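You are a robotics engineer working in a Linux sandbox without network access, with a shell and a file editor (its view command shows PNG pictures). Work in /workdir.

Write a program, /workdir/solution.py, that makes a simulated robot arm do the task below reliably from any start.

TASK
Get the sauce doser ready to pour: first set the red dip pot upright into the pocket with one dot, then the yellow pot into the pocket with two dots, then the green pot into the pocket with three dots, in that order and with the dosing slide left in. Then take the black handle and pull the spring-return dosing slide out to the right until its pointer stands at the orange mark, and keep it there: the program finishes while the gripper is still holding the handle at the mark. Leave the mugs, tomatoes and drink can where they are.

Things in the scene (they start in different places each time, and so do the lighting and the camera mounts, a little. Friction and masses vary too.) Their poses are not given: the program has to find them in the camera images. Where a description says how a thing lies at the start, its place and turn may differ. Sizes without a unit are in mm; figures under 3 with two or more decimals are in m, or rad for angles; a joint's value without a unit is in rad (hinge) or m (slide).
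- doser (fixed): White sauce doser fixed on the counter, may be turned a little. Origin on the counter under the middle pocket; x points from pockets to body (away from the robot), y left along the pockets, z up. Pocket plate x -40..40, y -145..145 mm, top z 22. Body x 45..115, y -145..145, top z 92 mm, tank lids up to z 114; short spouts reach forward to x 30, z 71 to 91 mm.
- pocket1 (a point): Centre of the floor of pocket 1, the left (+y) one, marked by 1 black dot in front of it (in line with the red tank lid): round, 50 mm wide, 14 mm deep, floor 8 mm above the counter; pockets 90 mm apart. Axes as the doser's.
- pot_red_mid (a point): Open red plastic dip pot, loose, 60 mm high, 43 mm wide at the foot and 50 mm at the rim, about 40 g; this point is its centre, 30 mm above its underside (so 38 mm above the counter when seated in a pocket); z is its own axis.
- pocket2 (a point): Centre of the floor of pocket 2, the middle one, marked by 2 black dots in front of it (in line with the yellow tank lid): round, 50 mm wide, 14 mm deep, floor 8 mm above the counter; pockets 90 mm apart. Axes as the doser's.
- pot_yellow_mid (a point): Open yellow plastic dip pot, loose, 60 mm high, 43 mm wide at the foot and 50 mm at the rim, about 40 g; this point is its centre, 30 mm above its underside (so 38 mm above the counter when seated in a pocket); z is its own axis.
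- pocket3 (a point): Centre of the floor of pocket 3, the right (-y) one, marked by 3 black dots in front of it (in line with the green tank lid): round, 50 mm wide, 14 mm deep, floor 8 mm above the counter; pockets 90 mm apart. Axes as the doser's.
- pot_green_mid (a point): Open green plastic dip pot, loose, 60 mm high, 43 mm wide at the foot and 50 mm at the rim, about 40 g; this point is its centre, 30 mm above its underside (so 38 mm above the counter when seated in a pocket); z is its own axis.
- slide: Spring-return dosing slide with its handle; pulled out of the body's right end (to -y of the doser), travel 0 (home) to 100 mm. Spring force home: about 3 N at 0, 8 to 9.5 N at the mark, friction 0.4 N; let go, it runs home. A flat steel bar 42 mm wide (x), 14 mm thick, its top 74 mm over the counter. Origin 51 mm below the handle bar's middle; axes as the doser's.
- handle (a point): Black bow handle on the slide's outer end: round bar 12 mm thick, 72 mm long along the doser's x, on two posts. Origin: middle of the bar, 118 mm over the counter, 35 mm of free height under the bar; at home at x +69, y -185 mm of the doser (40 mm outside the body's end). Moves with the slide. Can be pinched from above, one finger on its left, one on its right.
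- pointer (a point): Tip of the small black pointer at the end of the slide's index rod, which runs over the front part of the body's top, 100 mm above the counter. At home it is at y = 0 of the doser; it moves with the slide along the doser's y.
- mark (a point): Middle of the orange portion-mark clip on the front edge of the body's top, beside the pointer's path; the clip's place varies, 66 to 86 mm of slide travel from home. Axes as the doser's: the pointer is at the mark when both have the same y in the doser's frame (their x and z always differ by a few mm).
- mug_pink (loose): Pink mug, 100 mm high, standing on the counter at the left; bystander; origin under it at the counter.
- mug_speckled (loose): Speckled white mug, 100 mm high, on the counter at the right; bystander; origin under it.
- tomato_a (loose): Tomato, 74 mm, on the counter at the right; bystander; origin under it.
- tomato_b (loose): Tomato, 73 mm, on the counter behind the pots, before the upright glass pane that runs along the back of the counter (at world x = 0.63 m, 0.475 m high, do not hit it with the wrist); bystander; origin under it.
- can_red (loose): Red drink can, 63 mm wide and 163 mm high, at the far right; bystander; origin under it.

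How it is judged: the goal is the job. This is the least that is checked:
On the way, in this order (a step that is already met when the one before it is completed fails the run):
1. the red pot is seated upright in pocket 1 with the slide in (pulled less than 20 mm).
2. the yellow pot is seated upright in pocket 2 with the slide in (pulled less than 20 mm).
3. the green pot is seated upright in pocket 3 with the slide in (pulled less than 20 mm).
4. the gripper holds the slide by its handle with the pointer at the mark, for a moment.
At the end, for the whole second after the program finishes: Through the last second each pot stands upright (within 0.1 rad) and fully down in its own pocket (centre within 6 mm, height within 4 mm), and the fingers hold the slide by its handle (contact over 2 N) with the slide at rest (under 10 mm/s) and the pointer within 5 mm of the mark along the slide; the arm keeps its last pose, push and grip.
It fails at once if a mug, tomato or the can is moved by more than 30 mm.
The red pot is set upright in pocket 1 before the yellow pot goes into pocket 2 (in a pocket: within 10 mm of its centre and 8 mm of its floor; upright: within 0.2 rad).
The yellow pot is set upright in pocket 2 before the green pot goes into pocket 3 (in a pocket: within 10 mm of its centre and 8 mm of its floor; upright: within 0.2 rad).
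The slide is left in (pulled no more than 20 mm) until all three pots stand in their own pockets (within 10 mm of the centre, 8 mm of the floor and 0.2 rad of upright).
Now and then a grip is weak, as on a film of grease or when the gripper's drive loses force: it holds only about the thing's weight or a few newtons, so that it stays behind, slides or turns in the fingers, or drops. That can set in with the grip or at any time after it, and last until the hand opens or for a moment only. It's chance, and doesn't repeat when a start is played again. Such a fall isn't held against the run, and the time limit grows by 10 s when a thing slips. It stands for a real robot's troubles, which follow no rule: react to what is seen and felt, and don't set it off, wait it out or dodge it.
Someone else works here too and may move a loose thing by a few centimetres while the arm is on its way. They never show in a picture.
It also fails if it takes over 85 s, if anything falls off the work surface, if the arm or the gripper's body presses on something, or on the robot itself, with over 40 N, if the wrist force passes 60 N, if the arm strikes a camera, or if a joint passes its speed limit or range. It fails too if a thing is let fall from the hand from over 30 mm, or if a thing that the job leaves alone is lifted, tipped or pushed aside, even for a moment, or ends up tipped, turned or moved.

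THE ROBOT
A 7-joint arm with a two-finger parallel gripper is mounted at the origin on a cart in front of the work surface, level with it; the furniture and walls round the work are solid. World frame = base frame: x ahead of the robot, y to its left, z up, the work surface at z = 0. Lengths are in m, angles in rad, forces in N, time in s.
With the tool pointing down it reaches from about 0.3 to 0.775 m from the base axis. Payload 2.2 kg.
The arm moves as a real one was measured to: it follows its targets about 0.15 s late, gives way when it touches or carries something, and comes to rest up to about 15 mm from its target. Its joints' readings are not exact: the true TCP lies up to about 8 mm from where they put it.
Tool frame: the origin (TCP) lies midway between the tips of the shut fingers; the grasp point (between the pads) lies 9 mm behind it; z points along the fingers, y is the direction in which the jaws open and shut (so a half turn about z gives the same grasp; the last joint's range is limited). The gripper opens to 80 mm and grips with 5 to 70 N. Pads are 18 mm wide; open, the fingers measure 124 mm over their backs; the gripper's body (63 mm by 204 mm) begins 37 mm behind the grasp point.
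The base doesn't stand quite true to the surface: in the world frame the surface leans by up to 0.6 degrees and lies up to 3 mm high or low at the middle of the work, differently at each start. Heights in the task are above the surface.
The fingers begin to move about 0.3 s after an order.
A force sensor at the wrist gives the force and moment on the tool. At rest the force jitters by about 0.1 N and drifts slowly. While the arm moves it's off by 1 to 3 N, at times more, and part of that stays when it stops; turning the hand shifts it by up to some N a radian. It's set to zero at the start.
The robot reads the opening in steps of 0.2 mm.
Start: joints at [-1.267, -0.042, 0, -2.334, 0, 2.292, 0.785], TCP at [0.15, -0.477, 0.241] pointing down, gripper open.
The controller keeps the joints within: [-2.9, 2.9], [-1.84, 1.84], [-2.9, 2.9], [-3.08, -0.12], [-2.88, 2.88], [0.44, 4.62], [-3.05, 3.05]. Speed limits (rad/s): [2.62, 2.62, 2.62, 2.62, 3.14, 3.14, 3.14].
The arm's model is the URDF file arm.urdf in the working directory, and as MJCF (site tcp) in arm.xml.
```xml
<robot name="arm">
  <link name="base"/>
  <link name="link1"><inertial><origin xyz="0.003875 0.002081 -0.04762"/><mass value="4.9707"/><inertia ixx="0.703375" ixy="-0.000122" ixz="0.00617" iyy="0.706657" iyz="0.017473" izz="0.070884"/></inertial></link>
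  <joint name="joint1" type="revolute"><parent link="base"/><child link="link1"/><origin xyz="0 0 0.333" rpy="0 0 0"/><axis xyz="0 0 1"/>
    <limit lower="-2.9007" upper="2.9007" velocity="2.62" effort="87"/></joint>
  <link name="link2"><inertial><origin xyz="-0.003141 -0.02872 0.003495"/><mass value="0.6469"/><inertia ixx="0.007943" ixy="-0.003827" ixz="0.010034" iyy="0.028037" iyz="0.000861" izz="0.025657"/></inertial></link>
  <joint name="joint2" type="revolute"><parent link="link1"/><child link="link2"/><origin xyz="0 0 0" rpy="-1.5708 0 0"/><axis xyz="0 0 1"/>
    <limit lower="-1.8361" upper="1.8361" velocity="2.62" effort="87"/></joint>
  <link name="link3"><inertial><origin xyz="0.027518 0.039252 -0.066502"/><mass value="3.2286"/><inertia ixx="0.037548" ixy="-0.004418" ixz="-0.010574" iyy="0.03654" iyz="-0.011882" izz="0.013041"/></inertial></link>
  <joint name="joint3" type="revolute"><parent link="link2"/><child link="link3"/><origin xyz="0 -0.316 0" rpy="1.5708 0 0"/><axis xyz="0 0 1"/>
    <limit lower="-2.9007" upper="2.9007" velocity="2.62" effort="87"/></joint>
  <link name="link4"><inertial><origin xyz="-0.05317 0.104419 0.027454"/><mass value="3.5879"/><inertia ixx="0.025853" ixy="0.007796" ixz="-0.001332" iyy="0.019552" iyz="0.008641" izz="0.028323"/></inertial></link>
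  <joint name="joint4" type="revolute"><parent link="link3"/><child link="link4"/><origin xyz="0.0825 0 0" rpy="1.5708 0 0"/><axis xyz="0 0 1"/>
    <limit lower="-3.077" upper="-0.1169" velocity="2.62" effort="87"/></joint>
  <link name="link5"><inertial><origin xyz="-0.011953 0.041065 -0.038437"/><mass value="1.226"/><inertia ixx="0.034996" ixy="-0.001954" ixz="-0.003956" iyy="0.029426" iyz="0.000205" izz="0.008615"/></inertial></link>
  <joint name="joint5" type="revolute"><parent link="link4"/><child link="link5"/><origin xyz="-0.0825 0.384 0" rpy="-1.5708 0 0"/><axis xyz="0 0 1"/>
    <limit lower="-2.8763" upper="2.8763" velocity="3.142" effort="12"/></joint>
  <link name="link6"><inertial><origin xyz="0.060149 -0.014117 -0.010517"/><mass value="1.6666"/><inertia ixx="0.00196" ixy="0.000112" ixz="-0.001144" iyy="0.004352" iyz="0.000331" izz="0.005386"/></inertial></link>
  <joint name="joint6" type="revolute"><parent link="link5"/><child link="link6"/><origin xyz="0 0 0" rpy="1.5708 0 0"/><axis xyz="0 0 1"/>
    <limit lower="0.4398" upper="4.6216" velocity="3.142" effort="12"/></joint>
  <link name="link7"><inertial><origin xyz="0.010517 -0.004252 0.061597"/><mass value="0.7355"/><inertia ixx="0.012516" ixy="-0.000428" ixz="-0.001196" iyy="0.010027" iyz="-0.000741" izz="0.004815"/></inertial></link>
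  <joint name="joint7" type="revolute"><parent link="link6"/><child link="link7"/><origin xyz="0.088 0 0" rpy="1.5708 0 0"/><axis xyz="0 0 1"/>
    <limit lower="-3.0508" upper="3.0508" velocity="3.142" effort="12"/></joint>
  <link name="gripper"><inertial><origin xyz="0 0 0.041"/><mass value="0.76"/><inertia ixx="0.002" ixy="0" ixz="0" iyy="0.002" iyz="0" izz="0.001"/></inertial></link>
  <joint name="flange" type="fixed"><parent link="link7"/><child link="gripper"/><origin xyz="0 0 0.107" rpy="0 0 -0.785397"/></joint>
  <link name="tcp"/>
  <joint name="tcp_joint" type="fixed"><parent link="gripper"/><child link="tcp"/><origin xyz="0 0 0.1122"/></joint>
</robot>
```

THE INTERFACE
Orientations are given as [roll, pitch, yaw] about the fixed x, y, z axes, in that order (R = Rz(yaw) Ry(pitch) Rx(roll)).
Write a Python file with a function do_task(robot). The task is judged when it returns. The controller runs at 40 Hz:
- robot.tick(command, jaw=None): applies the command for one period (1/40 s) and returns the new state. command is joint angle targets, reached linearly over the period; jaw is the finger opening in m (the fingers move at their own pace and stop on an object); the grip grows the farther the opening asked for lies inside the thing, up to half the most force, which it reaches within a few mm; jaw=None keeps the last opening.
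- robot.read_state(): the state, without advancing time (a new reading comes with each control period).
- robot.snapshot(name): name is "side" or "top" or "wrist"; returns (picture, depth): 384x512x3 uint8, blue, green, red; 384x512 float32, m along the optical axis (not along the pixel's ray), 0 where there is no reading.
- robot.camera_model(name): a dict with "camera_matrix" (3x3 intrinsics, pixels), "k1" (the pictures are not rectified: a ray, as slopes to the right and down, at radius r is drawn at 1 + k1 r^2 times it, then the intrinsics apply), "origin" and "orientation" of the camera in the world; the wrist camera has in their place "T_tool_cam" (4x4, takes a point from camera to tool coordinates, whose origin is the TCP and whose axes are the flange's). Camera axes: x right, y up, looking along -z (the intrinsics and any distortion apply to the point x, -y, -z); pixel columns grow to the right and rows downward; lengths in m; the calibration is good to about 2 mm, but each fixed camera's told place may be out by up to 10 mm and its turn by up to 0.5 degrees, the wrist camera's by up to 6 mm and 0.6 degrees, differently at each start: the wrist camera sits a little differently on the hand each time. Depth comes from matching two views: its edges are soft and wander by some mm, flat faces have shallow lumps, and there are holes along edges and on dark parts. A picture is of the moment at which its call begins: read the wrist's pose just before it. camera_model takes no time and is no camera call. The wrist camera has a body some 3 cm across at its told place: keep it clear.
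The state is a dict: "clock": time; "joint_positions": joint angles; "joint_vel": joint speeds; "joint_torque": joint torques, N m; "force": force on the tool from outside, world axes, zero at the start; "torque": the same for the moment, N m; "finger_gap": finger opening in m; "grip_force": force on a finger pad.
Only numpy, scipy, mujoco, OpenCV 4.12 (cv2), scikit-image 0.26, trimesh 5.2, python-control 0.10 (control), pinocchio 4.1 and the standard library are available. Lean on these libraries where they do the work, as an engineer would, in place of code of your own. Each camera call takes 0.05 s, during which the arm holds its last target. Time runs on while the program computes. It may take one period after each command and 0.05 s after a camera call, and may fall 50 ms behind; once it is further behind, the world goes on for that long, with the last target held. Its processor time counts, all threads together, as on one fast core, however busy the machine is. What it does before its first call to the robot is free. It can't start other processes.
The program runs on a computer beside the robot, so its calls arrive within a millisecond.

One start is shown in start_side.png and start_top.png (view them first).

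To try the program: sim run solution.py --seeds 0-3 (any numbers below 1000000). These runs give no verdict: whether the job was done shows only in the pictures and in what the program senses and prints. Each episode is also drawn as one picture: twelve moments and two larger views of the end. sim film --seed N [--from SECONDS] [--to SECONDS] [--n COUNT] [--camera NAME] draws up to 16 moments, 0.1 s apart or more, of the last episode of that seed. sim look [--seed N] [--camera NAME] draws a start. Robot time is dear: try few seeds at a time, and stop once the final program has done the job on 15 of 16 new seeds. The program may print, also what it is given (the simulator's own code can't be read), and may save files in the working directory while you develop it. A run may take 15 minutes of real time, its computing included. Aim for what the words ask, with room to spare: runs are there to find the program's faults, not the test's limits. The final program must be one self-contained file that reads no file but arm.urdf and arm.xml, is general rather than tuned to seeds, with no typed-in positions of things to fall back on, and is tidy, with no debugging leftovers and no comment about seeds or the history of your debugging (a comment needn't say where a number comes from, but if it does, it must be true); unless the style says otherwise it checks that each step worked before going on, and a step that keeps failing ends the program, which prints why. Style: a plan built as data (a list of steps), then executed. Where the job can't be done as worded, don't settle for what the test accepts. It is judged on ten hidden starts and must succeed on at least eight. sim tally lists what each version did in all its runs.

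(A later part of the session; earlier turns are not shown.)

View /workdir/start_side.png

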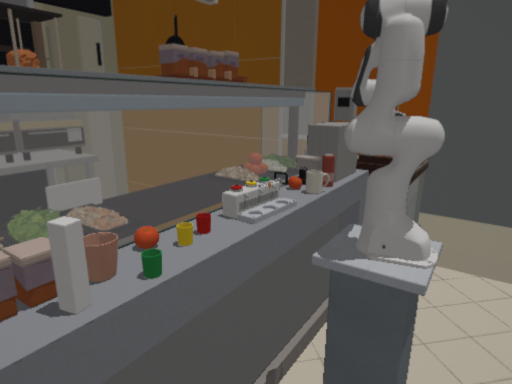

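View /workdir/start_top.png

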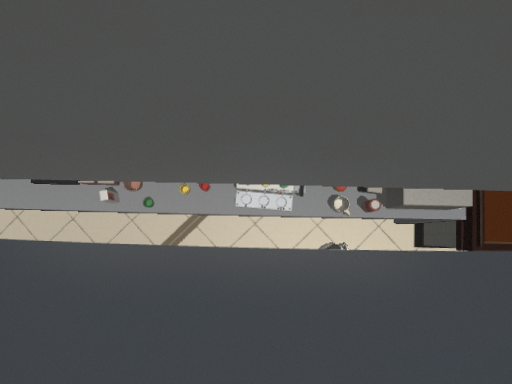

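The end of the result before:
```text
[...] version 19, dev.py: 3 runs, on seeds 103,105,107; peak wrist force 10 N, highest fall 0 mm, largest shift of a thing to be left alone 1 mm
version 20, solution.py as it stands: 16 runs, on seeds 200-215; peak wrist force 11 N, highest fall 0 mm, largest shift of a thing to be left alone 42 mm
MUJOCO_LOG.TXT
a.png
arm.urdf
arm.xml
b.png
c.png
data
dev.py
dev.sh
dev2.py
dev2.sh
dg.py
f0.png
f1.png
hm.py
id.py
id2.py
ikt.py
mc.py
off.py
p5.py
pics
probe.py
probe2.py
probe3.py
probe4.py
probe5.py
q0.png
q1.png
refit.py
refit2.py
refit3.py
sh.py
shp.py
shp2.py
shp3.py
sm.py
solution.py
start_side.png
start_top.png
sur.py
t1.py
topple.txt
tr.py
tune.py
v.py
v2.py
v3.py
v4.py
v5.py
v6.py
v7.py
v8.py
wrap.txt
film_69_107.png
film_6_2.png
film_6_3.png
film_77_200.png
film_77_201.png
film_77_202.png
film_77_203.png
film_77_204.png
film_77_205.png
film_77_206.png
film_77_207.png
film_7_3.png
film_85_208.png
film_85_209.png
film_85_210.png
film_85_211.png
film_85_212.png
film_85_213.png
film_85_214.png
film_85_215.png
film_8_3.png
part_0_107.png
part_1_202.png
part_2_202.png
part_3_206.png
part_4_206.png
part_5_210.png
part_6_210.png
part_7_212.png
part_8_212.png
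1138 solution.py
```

```bash
cd /workdir; sim --help; sim tally --help; sim film --help; ls -la data | tail -20; ls /tmp/bash_jobs.*/ | wc -l; grep -l "seed 20[0-9]\|seed 21[0-5]" /tmp/bash_jobs.*/*/stdout
```

```bash
cd /workdir; sed -n 1,560p solution.py
```

```bash
cd /workdir; sed -n 560,1140p solution.py
```

```text
usage: sim [-h] {run,look,film,tally} ...

positional arguments:
  {run,look,film,tally}

options:
  -h, --help            show this help message and exit
usage: sim tally [-h] [program]

positional arguments:
  program

options:
  -h, --help  show this help message and exit
usage: sim film [-h] [--seed SEED] [--from START] [--to STOP] [--n N]
                [--camera CAMERA]

options:
  -h, --help       show this help message and exit
  --seed SEED
  --from START
  --to STOP
  --n N
  --camera CAMERA
-rw-r--r-- 1 agent agent  4130568 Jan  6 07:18 p_1799219905786.pkl
-rw-r--r-- 1 agent agent  4130568 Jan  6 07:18 p_1799219905840.pkl
-rw-r--r-- 1 agent agent  4130568 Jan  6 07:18 p_1799219905959.pkl
-rw-r--r-- 1 agent agent  4130568 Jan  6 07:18 p_1799219906648.pkl
-rw-r--r-- 1 agent agent 12680809 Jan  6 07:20 q_1799220029422.pkl
-rw-r--r-- 1 agent agent 12680809 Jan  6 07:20 q_1799220029667.pkl
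-rw-r--r-- 1 agent agent 15045314 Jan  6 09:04 r_26297116.pkl
-rw-r--r-- 1 agent agent 13922033 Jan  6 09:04 r_26298168.pkl
-rw-r--r-- 1 agent agent 14091242 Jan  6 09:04 r_26298807.pkl
-rw-r--r-- 1 agent agent 13972330 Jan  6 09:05 r_26301531.pkl
-rw-r--r-- 1 agent agent 13828937 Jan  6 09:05 r_26333807.pkl
-rw-r--r-- 1 agent agent 13984368 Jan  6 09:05 r_26333822.pkl
-rw-r--r-- 1 agent agent 14375830 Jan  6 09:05 r_26334960.pkl
-rw-r--r-- 1 agent agent 14124368 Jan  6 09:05 r_26338743.pkl
-rw-r--r-- 1 agent agent 10223642 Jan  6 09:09 r_26567155.pkl
-rw-r--r-- 1 agent agent  5520830 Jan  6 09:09 r_26580810.pkl
-rw-r--r-- 1 agent agent  6331371 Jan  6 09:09 r_26595513.pkl
-rw-r--r-- 1 agent agent 15872746 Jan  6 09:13 r_26794470.pkl
-rw-r--r-- 1 agent agent 16223770 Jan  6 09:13 r_26794566.pkl
-rw-r--r-- 1 agent agent 16125431 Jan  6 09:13 r_26796880.pkl
2
```

```text
"""Seat three dip pots in the sauce doser, then pull its dosing slide to the mark and hold it.

Everything is located with the wrist camera. The job is the list PLAN at the end of the file.

A hand pose is [x, y, z, yaw, tilt] of the TCP, with the jaws always level. At yaw 0 the jaws
open along the world's y and the camera is on the robot's side of the hand, clear of the pane;
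a positive tilt leans the hand back towards the camera's side.
"""
from collections import deque, namedtuple
from contextlib import suppress
from itertools import islice, product

import cv2
import mujoco
import numpy as np
from scipy.ndimage import map_coordinates
from scipy.optimize import least_squares, minimize
from scipy.spatial.transform import Rotation

cv2.setNumThreads(1)

DT = 1 / 40
UP = np.array([0.0, 0.0, 1.0])

# Work space and hand
PANE_X = 0.63
COUNTER_FRONT_X = 0.37
PAD_BACK = 0.009                # grasp point behind the TCP
OPEN = 0.08
FIRM_GRIP = 12.0                # N on a pad
TILT = 0.17                     # keeps the wrist off the pane and the hand off the spouts
POCKET_TILTS = (0.16, 0.35)     # tilts at which the hand can seat a pot
MAX_TILT = 0.95
MIDDLE_YAW = -1.8               # about the middle of the last joint's range
MARGIN = 0.016                  # room wanted around the hand
SWEEP = (-0.42, -0.14, 0.14, 0.42)  # where along the counter the camera stops to look
SEEN_Y = 0.645                  # the counter beyond is out of sight, and counts as occupied

# Pots
POCKETS = {"red": 1, "yellow": 2, "green": 3}     # in the order of seating
POT_HEIGHT, POT_FOOT_R, POT_RIM_R = 0.060, 0.0222, 0.0245   # radii that fit its faceted outline
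POT_GRIP_UP = 0.015             # grasp point above the pot's centre
POT_SQUEEZE = 0.038
COLOURS = {                     # hue range, and the least saturation that is left under glare
    "red": (-8, 3, 70), "orange": (8, 19, 85), "yellow": (20, 34, 75), "green": (52, 85, 42)}

# Doser, in its own frame
POCKET_Y = {1: 0.09, 2: 0.0, 3: -0.09}
POCKET_FLOOR, PLATE_TOP = 0.008, 0.022
PLATE_SPOTS = np.array(         # the black dots, then the four screws
    [(-0.033, y + 0.014 * (i - (n - 1) / 2), PLATE_TOP) for n, y in POCKET_Y.items() for i in range(n)]
    + [(x, y, PLATE_TOP) for x in (-0.03, 0.03) for y in (-0.135, 0.135)])
YELLOW_LID = np.array([0.082, 0.0, 0.108])
MARK_Z, MARK_TRAVEL = 0.095, (0.066, 0.086)
HANDLE = np.array([0.069, -0.185, 0.118])
HANDLE_BAR = 0.012
GRIP_GIVE = 0.001               # by which the slide trails the TCP under the spring's pull
SPRING_PRELOAD, SPRING_RATE = 3.0, 76.0
DOSER_BLOCKS = [                # x range, y range, top
    ((-0.04, 0.045), (-0.145, 0.145), PLATE_TOP),
    ((0.045, 0.115), (-0.145, 0.145), 0.093),
    ((0.041, 0.06), (-0.145, 0.004), 0.103),
    ((0.033, 0.105), (-0.2, -0.178), 0.124),
    ((0.045, 0.09), (-0.18, -0.145), 0.103),
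    *[((0.03, 0.045), (y - 0.006, y + 0.006), 0.091) for y in POCKET_Y.values()],
    *[((0.06, 0.11), (y - 0.025, y + 0.025), 0.114) for y in POCKET_Y.values()],
]

Pot = namedtuple("Pot", "centre axis")


class StepFailed(Exception):
    """A step did not work this time; the text says why."""


# ---------------------------------------------------------------------------- geometry

def frame(position, rotation):
    T = np.eye(4)
    T[:3, :3], T[:3, 3] = rotation, position
    return T


def apply(T, points):
    return np.asarray(points) @ T[:3, :3].T + T[:3, 3]


def unit(v):
    return v / np.linalg.norm(v)


def wrap(angle):
    return (angle + np.pi) % (2 * np.pi) - np.pi


def hand_rotation(yaw, tilt):
    cy, sy, ct, st = np.cos(yaw), np.sin(yaw), np.cos(tilt), np.sin(tilt)
    return np.array([[-cy * ct, -sy, cy * st], [-sy * ct, cy, sy * st], [-st, 0, -ct]])


def hand_frame(pose):
    return frame(pose[:3], hand_rotation(*pose[3:]))


def pose_putting(tool_point, target, yaw, tilt):
    """The hand pose that brings a point of the tool frame to a point of the world."""
    return np.r_[target - hand_rotation(yaw, tilt) @ tool_point, yaw, tilt]


def pinch_pose(target, yaw, tilt):
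    return pose_putting(np.array([0, 0, -PAD_BACK]), target, yaw, tilt)


def shifted(pose, offset):
    return pose + np.r_[offset, 0, 0]


def at_height(pose, z):
    return shifted(pose, (z - pose[2]) * UP)


def in_steps(route):
    """Closely spaced poses along a route."""
    return np.vstack([np.linspace(a, b, 2 + int(np.abs((b - a) * [1, 1, 1, 0.15, 0.15]).max() / 0.015))[1:]
                      for a, b in zip(route, route[1:])])


def yaw_of(T):
    return np.arctan2(T[1, 0], T[0, 0])


def easy_yaw(position):
    """The largest yaw that the last joint gives at a place without the elbow having to swing aside."""
    return np.arctan2(position[1], position[0]) + 0.3


def carried(T, pot):
    """The same pot in another frame."""
    return Pot(apply(T, pot.centre), T[:3, :3] @ pot.axis)


def foot(pot):
    return pot.centre - pot.axis * POT_HEIGHT / 2


def upright_tilt(held):
    """The tilt of the hand at which a pot given in the tool frame stands upright."""
    return np.arctan2(-held.axis[0], -held.axis[2])


RING = np.exp(2j * np.pi * np.arange(40) / 40)


def pot_rings(pot, levels=(0.0, 1.0)):
    """Points on the pot's outer wall, at fractions of its height."""
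    a = unit(np.cross(pot.axis, [0.48, 0.6, 0.64] if abs(pot.axis @ [0.48, 0.6, 0.64]) < 0.95 else UP))
    ring = np.outer(RING.real, a) + np.outer(RING.imag, np.cross(pot.axis, a))
    return np.vstack([foot(pot) + pot.axis * POT_HEIGHT * h + ring * (POT_FOOT_R + (POT_RIM_R - POT_FOOT_R) * h)
                      for h in levels])


def lattice(*spans, step):
    """Points filling a box, given as (low, high) on each axis."""
    axes = [np.linspace(lo, hi, int(np.ceil((hi - lo) / step)) + 1) for lo, hi in spans]
    return np.stack(np.meshgrid(*axes, indexing="ij"), -1).reshape(-1, len(spans))


# ---------------------------------------------------------------------------- arm

class Kinematics:
    LINK_BALLS = [              # link, centre, radius: balls that stand for the forearm and the wrist
        ("link5", (0, 0, -0.22), 0.06), ("link5", (0, 0.075, -0.1), 0.045), ("link5", (0, 0.075, 0), 0.058),
        ("link6", (0, 0, 0), 0.056), ("link6", (0.088, 0.035, 0.005), 0.05)]
    REST, REST_PULL = np.array([0, 0, 0.25, 0, 0, 0, 0]), np.array([0, 0, 0.7, 0, 0.5, 0, 0])
    STRAIGHTEST_ELBOW = -0.9
    BALL = np.array([unit(np.array(d)) for d in product((-1, 0, 1), (-1, 0, 1), (-1, 0)) if any(d)])

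    def __init__(self):
        self.model = mujoco.MjModel.from_xml_path("arm.xml")
        self.data = mujoco.MjData(self.model)

    def tcp(self, q):
        self.data.qpos[:] = q
        mujoco.mj_kinematics(self.model, self.data)
        mujoco.mj_comPos(self.model, self.data)
        return frame(self.data.site_xpos[0], self.data.site_xmat[0].reshape(3, 3))

    def jacobian(self, point):
        """At a world point on the hand, for the joint angles last given to tcp()."""
        J = np.zeros((6, 7))
        mujoco.mj_jac(self.model, self.data, J[:3], J[3:], point, self.data.body("gripper").id)
        return J

    def inertia_times(self, acceleration):
        torque = np.zeros(7)
        mujoco.mj_crb(self.model, self.data)
        mujoco.mj_mulM(self.model, self.data, torque, acceleration)
        return torque

    def solve(self, pose, q, iterations=2, relax=0.0):
        """Least-motion steps from q. The spare freedom eases the elbow to its rest and keeps joints off their limits."""
        rotation = hand_rotation(*pose[3:])
        low, high = self.model.jnt_range.T
        for _ in range(iterations):
            T = self.tcp(q)
            J = self.jacobian(T[:3, 3])
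            error = np.r_[pose[:3] - T[:3, 3], cv2.Rodrigues(rotation @ T[:3, :3].T)[0].ravel()]
            below, above = (np.exp(np.minimum(3.5 - room / 0.055, 2.5)) for room in (q - low, high - q))
            ease = 1 / (1 + 3 * (below + above))
            drift = -relax * ease * ((q - self.REST) * self.REST_PULL + 0.7 * (above - below))
            step = drift + ease * (J.T @ np.linalg.solve(J * ease @ J.T + 1e-7 * np.eye(6), error - J @ drift))
            q = q + step / max(1, np.abs(step).max() / 0.4)
        return q

    def link_points(self):
        """Points on the forearm and the wrist, for the joint angles last given to tcp()."""
        bodies = [(self.data.body(name), centre, radius) for name, centre, radius in self.LINK_BALLS]
        return np.vstack([b.xpos + b.xmat.reshape(3, 3) @ centre + radius * self.BALL for b, centre, radius in bodies])

    def can_follow(self, poses, q, heights):
        """Whether the arm, from q, passes closely spaced poses smoothly, in range and clear of things."""
        low, high = self.model.jnt_range.T
        for pose in poses:
            before, q = q, self.solve(pose, self.solve(pose, q, relax=0.06), 1)
            if (np.abs(self.tcp(q) - hand_frame(pose)).max() > 0.003 or np.abs(q - before).max() > 0.5
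                    or np.any(q < low + 0.025) or np.any(q > high - 0.025) or q[3] > self.STRAIGHTEST_ELBOW
                    or heights.room(self.link_points()) <= 0):
                return False
        return True


class Arm:
    """Straight-line motion. The arm acts as a spring and damper with dry friction in its joints,
    so each target is led by the stretch of that spring which yields the torque the motion needs."""

    JOINT_K, JOINT_D = np.diag([40.0, 30, 50, 25, 35, 25, 10]), np.diag([4.0, 6, 5, 5, 3, 2, 1])
    FLANGE_K, FLANGE_D = np.diag([750.0] * 3 + [15] * 3), np.diag([37.0] * 3 + [2] * 3)
    FRICTION = np.array([0.85, 1.05, 0.73, 0.87, 0.82, 0.9, 0.48])
    DEAD_TICKS = 3
    TOP_SPEED = 1.9
    BLEND = 0.2

    def __init__(self, robot, kinematics):
        self.robot, self.kin = robot, kinematics
        self.state = robot.read_state()
        T = self.tcp()
        yaw = yaw_of(T) % (2 * np.pi) - 3 * np.pi
        self.pose = np.r_[T[:3, 3], yaw, 0.0]
        self.q = self.command = self.kin.solve(self.pose, self.state["joint_positions"], 5)
        self.speed = np.zeros(7)
        self.sent = deque([(self.q, self.speed)] * (self.DEAD_TICKS + 1), self.DEAD_TICKS + 1)
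        self.trim = np.array([0, -1.5, 0, 1.2, 0, 0, 0])    # steady torque, adapted on the way
        self.load = None                                    # pose -> force the hand must exert
        self.jaw = OPEN

    @property
    def gap(self):
        return self.state["finger_gap"]

    @property
    def force(self):
        return self.state["force"]

    @property
    def grips_firmly(self):
        return self.state["grip_force"] > FIRM_GRIP

    def tcp(self):
        return self.kin.tcp(self.state["joint_positions"])

    def tick(self, pose):
        q = self.kin.solve(pose, self.q, relax=0.05 * min(1, np.linalg.norm((pose - self.pose)[:3]) / 0.008) ** 2)
        speed = (q - self.q) / DT
        speed /= max(1, np.abs(speed).max() / self.TOP_SPEED)
        q = self.q + speed * DT
        T = self.kin.tcp(q)
        J = self.kin.jacobian(self.kin.data.body("gripper").xpos)
        stiffness = self.JOINT_K + J.T @ self.FLANGE_K @ J
        due_q, due_speed = self.sent[0]
        error = due_q - self.state["joint_positions"]
        lead = error + 0.055 * (due_speed - self.state["joint_vel"])
        self.trim = np.clip(self.trim + 0.03 * np.clip(stiffness @ error, -0.5, 0.5), -3.5, 3.5)
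        torque = (self.kin.inertia_times(np.clip((speed - self.speed) / DT, -10, 10))
                  + (self.JOINT_D + J.T @ self.FLANGE_D @ J) @ speed + self.trim
                  + self.FRICTION * np.clip(speed / 0.006 + 1.5 * np.clip(lead / 0.002, -1, 1), -0.92, 0.92))
        if self.load:
            torque += self.kin.jacobian(T[:3, 3])[:3].T @ self.load(pose)
        low, high = self.kin.model.jnt_range.T
        command = q + np.linalg.solve(stiffness, torque) + 0.5 * np.clip(lead, -0.03, 0.03)
        self.command = np.clip(command, low + 0.02, high - 0.02)
        self.pose, self.q, self.speed = pose, q, speed
        self.sent.append((q, speed))
        self.state = self.robot.tick(self.command, self.jaw)

    def wait(self, seconds):
        for _ in range(round(seconds / DT)):
            self.tick(self.pose)

    def coast(self, seconds):
        """Keep the last command unchanged, as it will be once the program has ended."""
        for _ in range(round(seconds / DT)):
            self.state = self.robot.tick(self.command, self.jaw)

    def yield_to_contact(self):
        """Take the place the hand is really at as its target."""
        self.pose = np.r_[self.tcp()[:3, 3], self.pose[3:]]
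        self.q, self.speed = self.kin.solve(self.pose, self.q, 4), np.zeros(7)
        self.sent.extend([(self.q, self.speed)] * self.sent.maxlen)

    def move(self, *poses, speed=0.55, touch=15.0, alarm=None, rest=0.2):
        """Pass through the poses with blended minimum-jerk legs, at the given top speed.

        Returns "done", or "touched" if the wrist force changed by `touch` (the hand stops dead),
        or "alarm" if alarm() came true (the hand brakes along its path).
        """
        origin, start_force = self.pose, self.force
        legs = np.diff([origin, *poses], axis=0)
        length, turn = np.linalg.norm(legs[:, :3], axis=1), np.linalg.norm(legs[:, 3:], axis=1)
        durations = np.max([1.875 * length / speed, np.sqrt(5.8 * length / 1.4), 1.875 * turn / 2.1,
                            np.sqrt(5.8 * turn / 7.0), np.full(len(legs), 0.25)], axis=0)
        starts = np.r_[0, np.cumsum(durations - self.BLEND)[:-1]]
        t, pace, brake, outcome = 0.0, 1.0, 1.0, "done"
        while t < starts[-1] + durations[-1] + rest and brake > 0:
            pace = np.clip(pace * min(1.04, 0.9 * self.TOP_SPEED / max(np.abs(self.speed).max(), 1e-6)), 0.15, 1)
            t += pace * brake * DT
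            s = np.clip((t - starts) / durations, 0, 1)
            self.tick(origin + (s ** 3 * (10 - 15 * s + 6 * s * s)) @ legs)
            if np.linalg.norm(self.force - start_force) > touch:
                self.yield_to_contact()
                self.wait(0.2)
                return "touched"
            if outcome == "alarm" or (alarm and alarm()):
                outcome, brake = "alarm", brake - DT / 0.3
        if outcome == "alarm":
            self.wait(0.2)
        return outcome

    def go(self, *poses, **options):
        """A move that is meant to meet nothing."""
        outcome = self.move(*poses, **options)
        if outcome == "touched":
            self.move(shifted(self.pose, [-0.005, 0, 0.02]), touch=30.0)
            raise StepFailed("the hand met something on its way")
        return outcome

    def set_jaw(self, opening):
        """Open or close, and wait until the fingers have arrived or stopped on something."""
        self.jaw = opening
        gaps = []
        for _ in range(round(1.6 / DT)):
            self.tick(self.pose)
            gaps.append(self.gap)
            stalled = len(gaps) > 18 and np.ptp(gaps[-5:]) < 0.0003
            if abs(self.gap - opening) < 0.0015 or stalled:
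                break


# ---------------------------------------------------------------------------- vision

class Camera:
    """The wrist camera: its lens, and its mount on the hand."""

    def __init__(self, model):
        self.K, self.k1 = np.array(model["camera_matrix"]), model["k1"]
        self.mount = np.array(model["T_tool_cam"])
        self.rays = self.unproject(lattice((0, 383), (0, 511), step=1)[:, ::-1]).reshape(384, 512, 3)

    def unproject(self, pixels):
        slopes = cv2.undistortPoints(np.ascontiguousarray(pixels, float)[:, None], self.K,
                                     np.array([self.k1, 0, 0, 0]))[:, 0]
        return np.c_[slopes[:, 0], -slopes[:, 1], -np.ones(len(slopes))]

    def project(self, T_cam, points):
        """Pixels and depths of points, for a camera at T_cam."""
        local = (points - T_cam[:3, 3]) @ T_cam[:3, :3]
        depth = np.maximum(-local[..., 2], 1e-3)
        slopes = local[..., :2] * [1, -1] / depth[..., None]
        slopes = slopes * (1 + self.k1 * np.minimum((slopes ** 2).sum(-1, keepdims=True), 4))
        return slopes * np.diag(self.K)[:2] + self.K[:2, 2], depth

    def calibrate(self, views):
        """Shift and roll the mount until the edges of the black pads lie where the pictures show them."""
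        edges = np.array([      # from, to, step towards the light side; mm from the middle of a pad's tip
            [(8.8, 9.1, -3), (8.8, 8.8, -17.4), (0, 0.35, 0)],
            [(8.8, 7.75, -17.4), (0, 7.75, -17.4), (0, 0.35, 0)],
            [(8.8, 2, -3), (8.8, 8, -3), (0, 0, 0.7)],
            [(8.8, 7.75, -17.4), (8.8, 8.8, -17.4), (0, 0, -0.7)]]) / 1000
        along = np.linspace(0.1, 0.9, 8)[:, None]
        pad = np.array([np.vstack([a + (b - a) * along + side * step for a, b, step in edges]) for side in (-1, 1)])
        pad = pad + [0, views[0].gap / 2, 0]
        probes = np.concatenate([pad, pad * [1, -1, 1]], axis=1)
        grey = np.mean([np.log(v.picture.mean(2) + 10) for v in views], axis=0)

        def rolled(degrees):
            return self.mount @ frame([0, 0, 0], cv2.Rodrigues(np.radians(degrees) * UP)[0])

        def contrast(image, shifts_mm, roll=0.0):
            pixels = self.project(rolled(roll), probes - np.reshape(shifts_mm, (-1, 1, 1, 3)) / 1000)[0]
            values = map_coordinates(image, [pixels[..., 1], pixels[..., 0]], order=1, mode="nearest")
            return (values[:, 1] - values[:, 0]).mean(1)

        shifts = lattice((-8, 8), (-8, 8), (-8, 8), step=1.3)
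        best = np.r_[shifts[contrast(cv2.GaussianBlur(grey, (0, 0), 3), shifts).argmax()], 0]
        sharp = cv2.GaussianBlur(grey, (0, 0), 1.5)
        fit = minimize(lambda x: -contrast(sharp, x[:3], x[3])[0], best, method="Nelder-Mead",
                       options=dict(initial_simplex=best + np.vstack([np.zeros(4), 0.7 * np.eye(4)]), xatol=0.03))
        if -fit.fun < 0.1 or np.abs(fit.x[:3]).max() > 10:
            raise StepFailed("the finger pads cannot be made out in the picture")
        self.mount = rolled(fit.x[3])
        self.mount[:3, 3] += fit.x[:3] / 1000
        return fit.x


class View:
    """One wrist picture, with the pose it was taken from."""

    def __init__(self, camera, tcp, gap, picture, depth):
        self.camera, self.tcp, self.gap, self.picture, self.depth = camera, tcp, gap, picture, depth
        self.T = tcp @ camera.mount
        self.hsv = cv2.cvtColor(picture, cv2.COLOR_BGR2HSV)
        self.hand = np.zeros(depth.shape, np.uint8)     # where the gripper's body and fingers may show
        self.hand[-18:] = 1
        for side in (-1, 1):
            corners = [(x, side * (gap / 2 + y), z) for x in (-0.011, 0.011)
                       for y, z in ((-0.001, 0.001), (0.015, 0.001), (-0.001, -0.04), (0.03, -0.04))]
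            pixels = camera.project(camera.mount, np.array(corners))[0]
            cv2.fillConvexPoly(self.hand, cv2.convexHull(pixels.round().astype(np.int32)), 1)

    def project(self, points):
        return self.camera.project(self.T, points)[0]

    def points(self, mask):
        """World points of the masked pixels that have a depth."""
        mask = (mask > 0) & (self.depth > 0)
        return apply(self.T, self.camera.rays[mask] * self.depth[mask][:, None])

    def colour(self, name):
        low, high, saturation = COLOURS[name]
        mask = cv2.inRange(self.hsv, (max(low, 0), saturation, 35), (high, 255, 255))
        if low < 0:
            mask |= cv2.inRange(self.hsv, (180 + low, saturation, 35), (180, 255, 255))
        mask = cv2.morphologyEx(mask, cv2.MORPH_OPEN, np.ones((3, 3)))
        return cv2.morphologyEx(mask, cv2.MORPH_CLOSE, np.ones((3, 3)))

    def blobs(self, pixels, min_area):
        """(mask, world points) of each patch of the given pixels, the largest first."""
        _, labels, stats, _ = cv2.connectedComponentsWithStats(pixels)
        for i in np.argsort(-stats[1:, cv2.CC_STAT_AREA]) + 1:
            if stats[i, cv2.CC_STAT_AREA] >= min_area:
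                mask = (labels == i).astype(np.uint8)
                points = self.points(cv2.erode(mask, np.ones((5, 5))) > self.hand)
                if len(points) >= 20:
                    yield mask, points


def thin(points, count):
    return points[np.linspace(0, len(points) - 1, min(count, len(points))).astype(int)]


def fit_pot(view, mask, points, guess):
    """Fit the pot's shape to a patch's outline and depths. Returns (misfit, pot); under 1 is a good fit."""
    outline = max(cv2.findContours(mask, cv2.RETR_EXTERNAL, cv2.CHAIN_APPROX_NONE)[0], key=len)[:, 0]
    free = ((cv2.dilate(view.hand, np.ones((5, 5)))[outline[:, 1], outline[:, 0]] == 0)
            & np.all((outline > 1) & (outline < [510, 382]), axis=1))
    if free.sum() < 40:
        return np.inf, guess
    outline, points = thin(outline[free], 100), thin(points, 150)
    across = np.linalg.svd(guess.axis[None])[2][1:]

    def pot_of(x):
        return Pot(guess.centre + x[:3] / 1000, unit(guess.axis + x[3:] @ across / 30))

    def residuals(x):
        pot = pot_of(x)
        rings = view.project(pot_rings(pot))
        hull = rings[cv2.convexHull(rings.astype(np.float32), returnPoints=False)[:, 0]]
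        normals = (np.roll(hull, -1, axis=0) - hull) @ [[0, -1], [1, 0]]
        normals /= np.linalg.norm(normals, axis=1, keepdims=True) + 1e-9
        outside = (outline @ normals.T - (hull * normals).sum(1)).max(1) + 0.5
        height = (points - foot(pot)) @ pot.axis
        radius = np.linalg.norm(points - foot(pot) - np.outer(height, pot.axis), axis=1)
        level = np.clip(height, 0, POT_HEIGHT)
        wall = POT_FOOT_R + (POT_RIM_R - POT_FOOT_R) * level / POT_HEIGHT - 0.0007
        off_wall = np.hypot(radius - wall, height - level)
        off_floor = np.hypot(height - 0.002, np.maximum(radius - POT_FOOT_R, 0))
        return np.r_[outside / 0.8, np.minimum(off_wall, off_floor) / 0.0035]

    rough = least_squares(residuals, np.zeros(5), loss="soft_l1", f_scale=2, max_nfev=10, ftol=1e-2)
    fit = least_squares(residuals, rough.x, loss="cauchy", max_nfev=12, ftol=1e-3)
    return 2 * fit.cost / len(fit.fun) / 0.7, pot_of(fit.x)


def find_pot(view, colour):
    """The pot of a colour, standing or lying on the counter or the doser's plate, or None."""
    for mask, points in view.blobs(view.colour(colour), 500):
        middle = np.median(points, axis=0)
        size = np.percentile(np.linalg.norm(points - middle, axis=1), 90)
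        if middle[0] > PANE_X - 0.01 or not -0.01 < middle[2] < 0.09 or size > 0.055:
            continue
        centre = middle + 0.008 * unit(middle - view.T[:3, 3])
        fits = [fit_pot(view, mask, points, Pot(centre, UP))]
        if fits[0][0] > 0.7 or fits[0][1].axis[2] < 0.97:
            axes = [np.array([np.cos(a), np.sin(a), 0]) for a in np.arange(6) * np.pi / 3] + [-UP]
            fits += [fit_pot(view, mask, points, Pot(centre, axis)) for axis in axes]
        misfit, pot = min(fits, key=lambda fit: fit[0] + 0.15 * (fit[1].axis[2] < 0.97))
        if misfit < 2.0:
            return pot
    return None


def find_held_pot(view, colour, expected):
    """The pot between the fingers, in the tool frame; the expected one if the picture does not show it well."""
    offsets = apply(view.camera.mount, view.camera.rays * view.depth[..., None]) + [0, 0, PAD_BACK]
    far = ((np.linalg.norm(offsets, axis=2) > 0.07) & (view.depth > 0)).astype(np.uint8)
    mask = view.colour(colour)
    mask[cv2.morphologyEx(mask & far, cv2.MORPH_OPEN, np.ones((9, 9))) > 0] = 0     # the tank lid of that colour
    fits = [(2.0, carried(view.tcp, expected))]
    for patch, points in islice(view.blobs(mask, 2500), 1):
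        for turn in (0, 0.5, -0.5, 1.1, -1.1):
            turned = frame([0, 0, 0], Rotation.from_euler("y", turn).as_matrix())
            fits.append(fit_pot(view, patch, points, carried(view.tcp @ turned, expected)))
            if fits[-1][0] < 0.7:
                break
    return carried(np.linalg.inv(view.tcp), min(fits, key=lambda fit: fit[0])[1])


def find_doser(view):
    """A rough frame for the doser from its yellow and green tank lids, or None."""
    lids = [[np.median(points, axis=0) for mask, points in view.blobs(view.colour(colour), 400)
             if not mask[:, [0, -1]].any() and abs(np.median(points[:, 2]) - YELLOW_LID[2]) < 0.02]
            for colour in ("yellow", "green")]
    for yellow, green in product(*lids):
        left = yellow - green
        if abs(np.linalg.norm(left) - 0.09) < 0.012:
            rotation = Rotation.from_euler("z", np.arctan2(-left[0], left[1])).as_matrix()
            return frame(yellow - rotation @ YELLOW_LID, rotation)
    return None


def refine_doser(view, doser):
    """The doser's frame as this view sees it, from the dots and screws on its plate."""
    cell, spans = 0.0007, ((-0.056, 0.049), (-0.168, 0.168))
    xs, ys = (np.arange(lo, hi, cell) for lo, hi in spans)
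    plate = np.stack(np.broadcast_arrays(xs[:, None], ys, PLATE_TOP), -1)
    pixels = view.project(apply(doser, plate)).astype(np.float32)
    flat = cv2.remap(view.picture.max(2), pixels, None, cv2.INTER_LINEAR)
    surround = cv2.morphologyEx(flat, cv2.MORPH_CLOSE, cv2.getStructuringElement(cv2.MORPH_ELLIPSE, (17, 17)))
    seen = []
    for darkness in (0.68, 0.52, 0.36):     # the stricter levels part a dot from a shadow that touches it
        _, _, stats, centres = cv2.connectedComponentsWithStats((flat < darkness * surround).astype(np.uint8))
        width, height, area = stats[:, 2] * cell, stats[:, 3] * cell, stats[:, 4] * cell ** 2
        round_ones = (np.abs(np.c_[width, height] - 0.0081).max(1) < 0.0016) & (area > 0.68 * width * height)
        found = (centres[round_ones][:, ::-1] * cell + [xs[0], ys[0]]) @ [1, 1j]
        seen += [spot for spot in found if all(abs(spot - other) > 0.004 for other in seen)]

    seen, model = np.array(seen), PLATE_SPOTS[:, :2] @ [1, 1j]
    best_score, pairs = 0, []
    for i, j in np.argwhere(np.abs(seen[:, None] - model) < 0.016):
        for turn in np.linspace(-0.06, 0.06, 7):
            misses = np.abs(seen[:, None] - seen[i] - (model - model[j]) * np.exp(1j * turn))
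```

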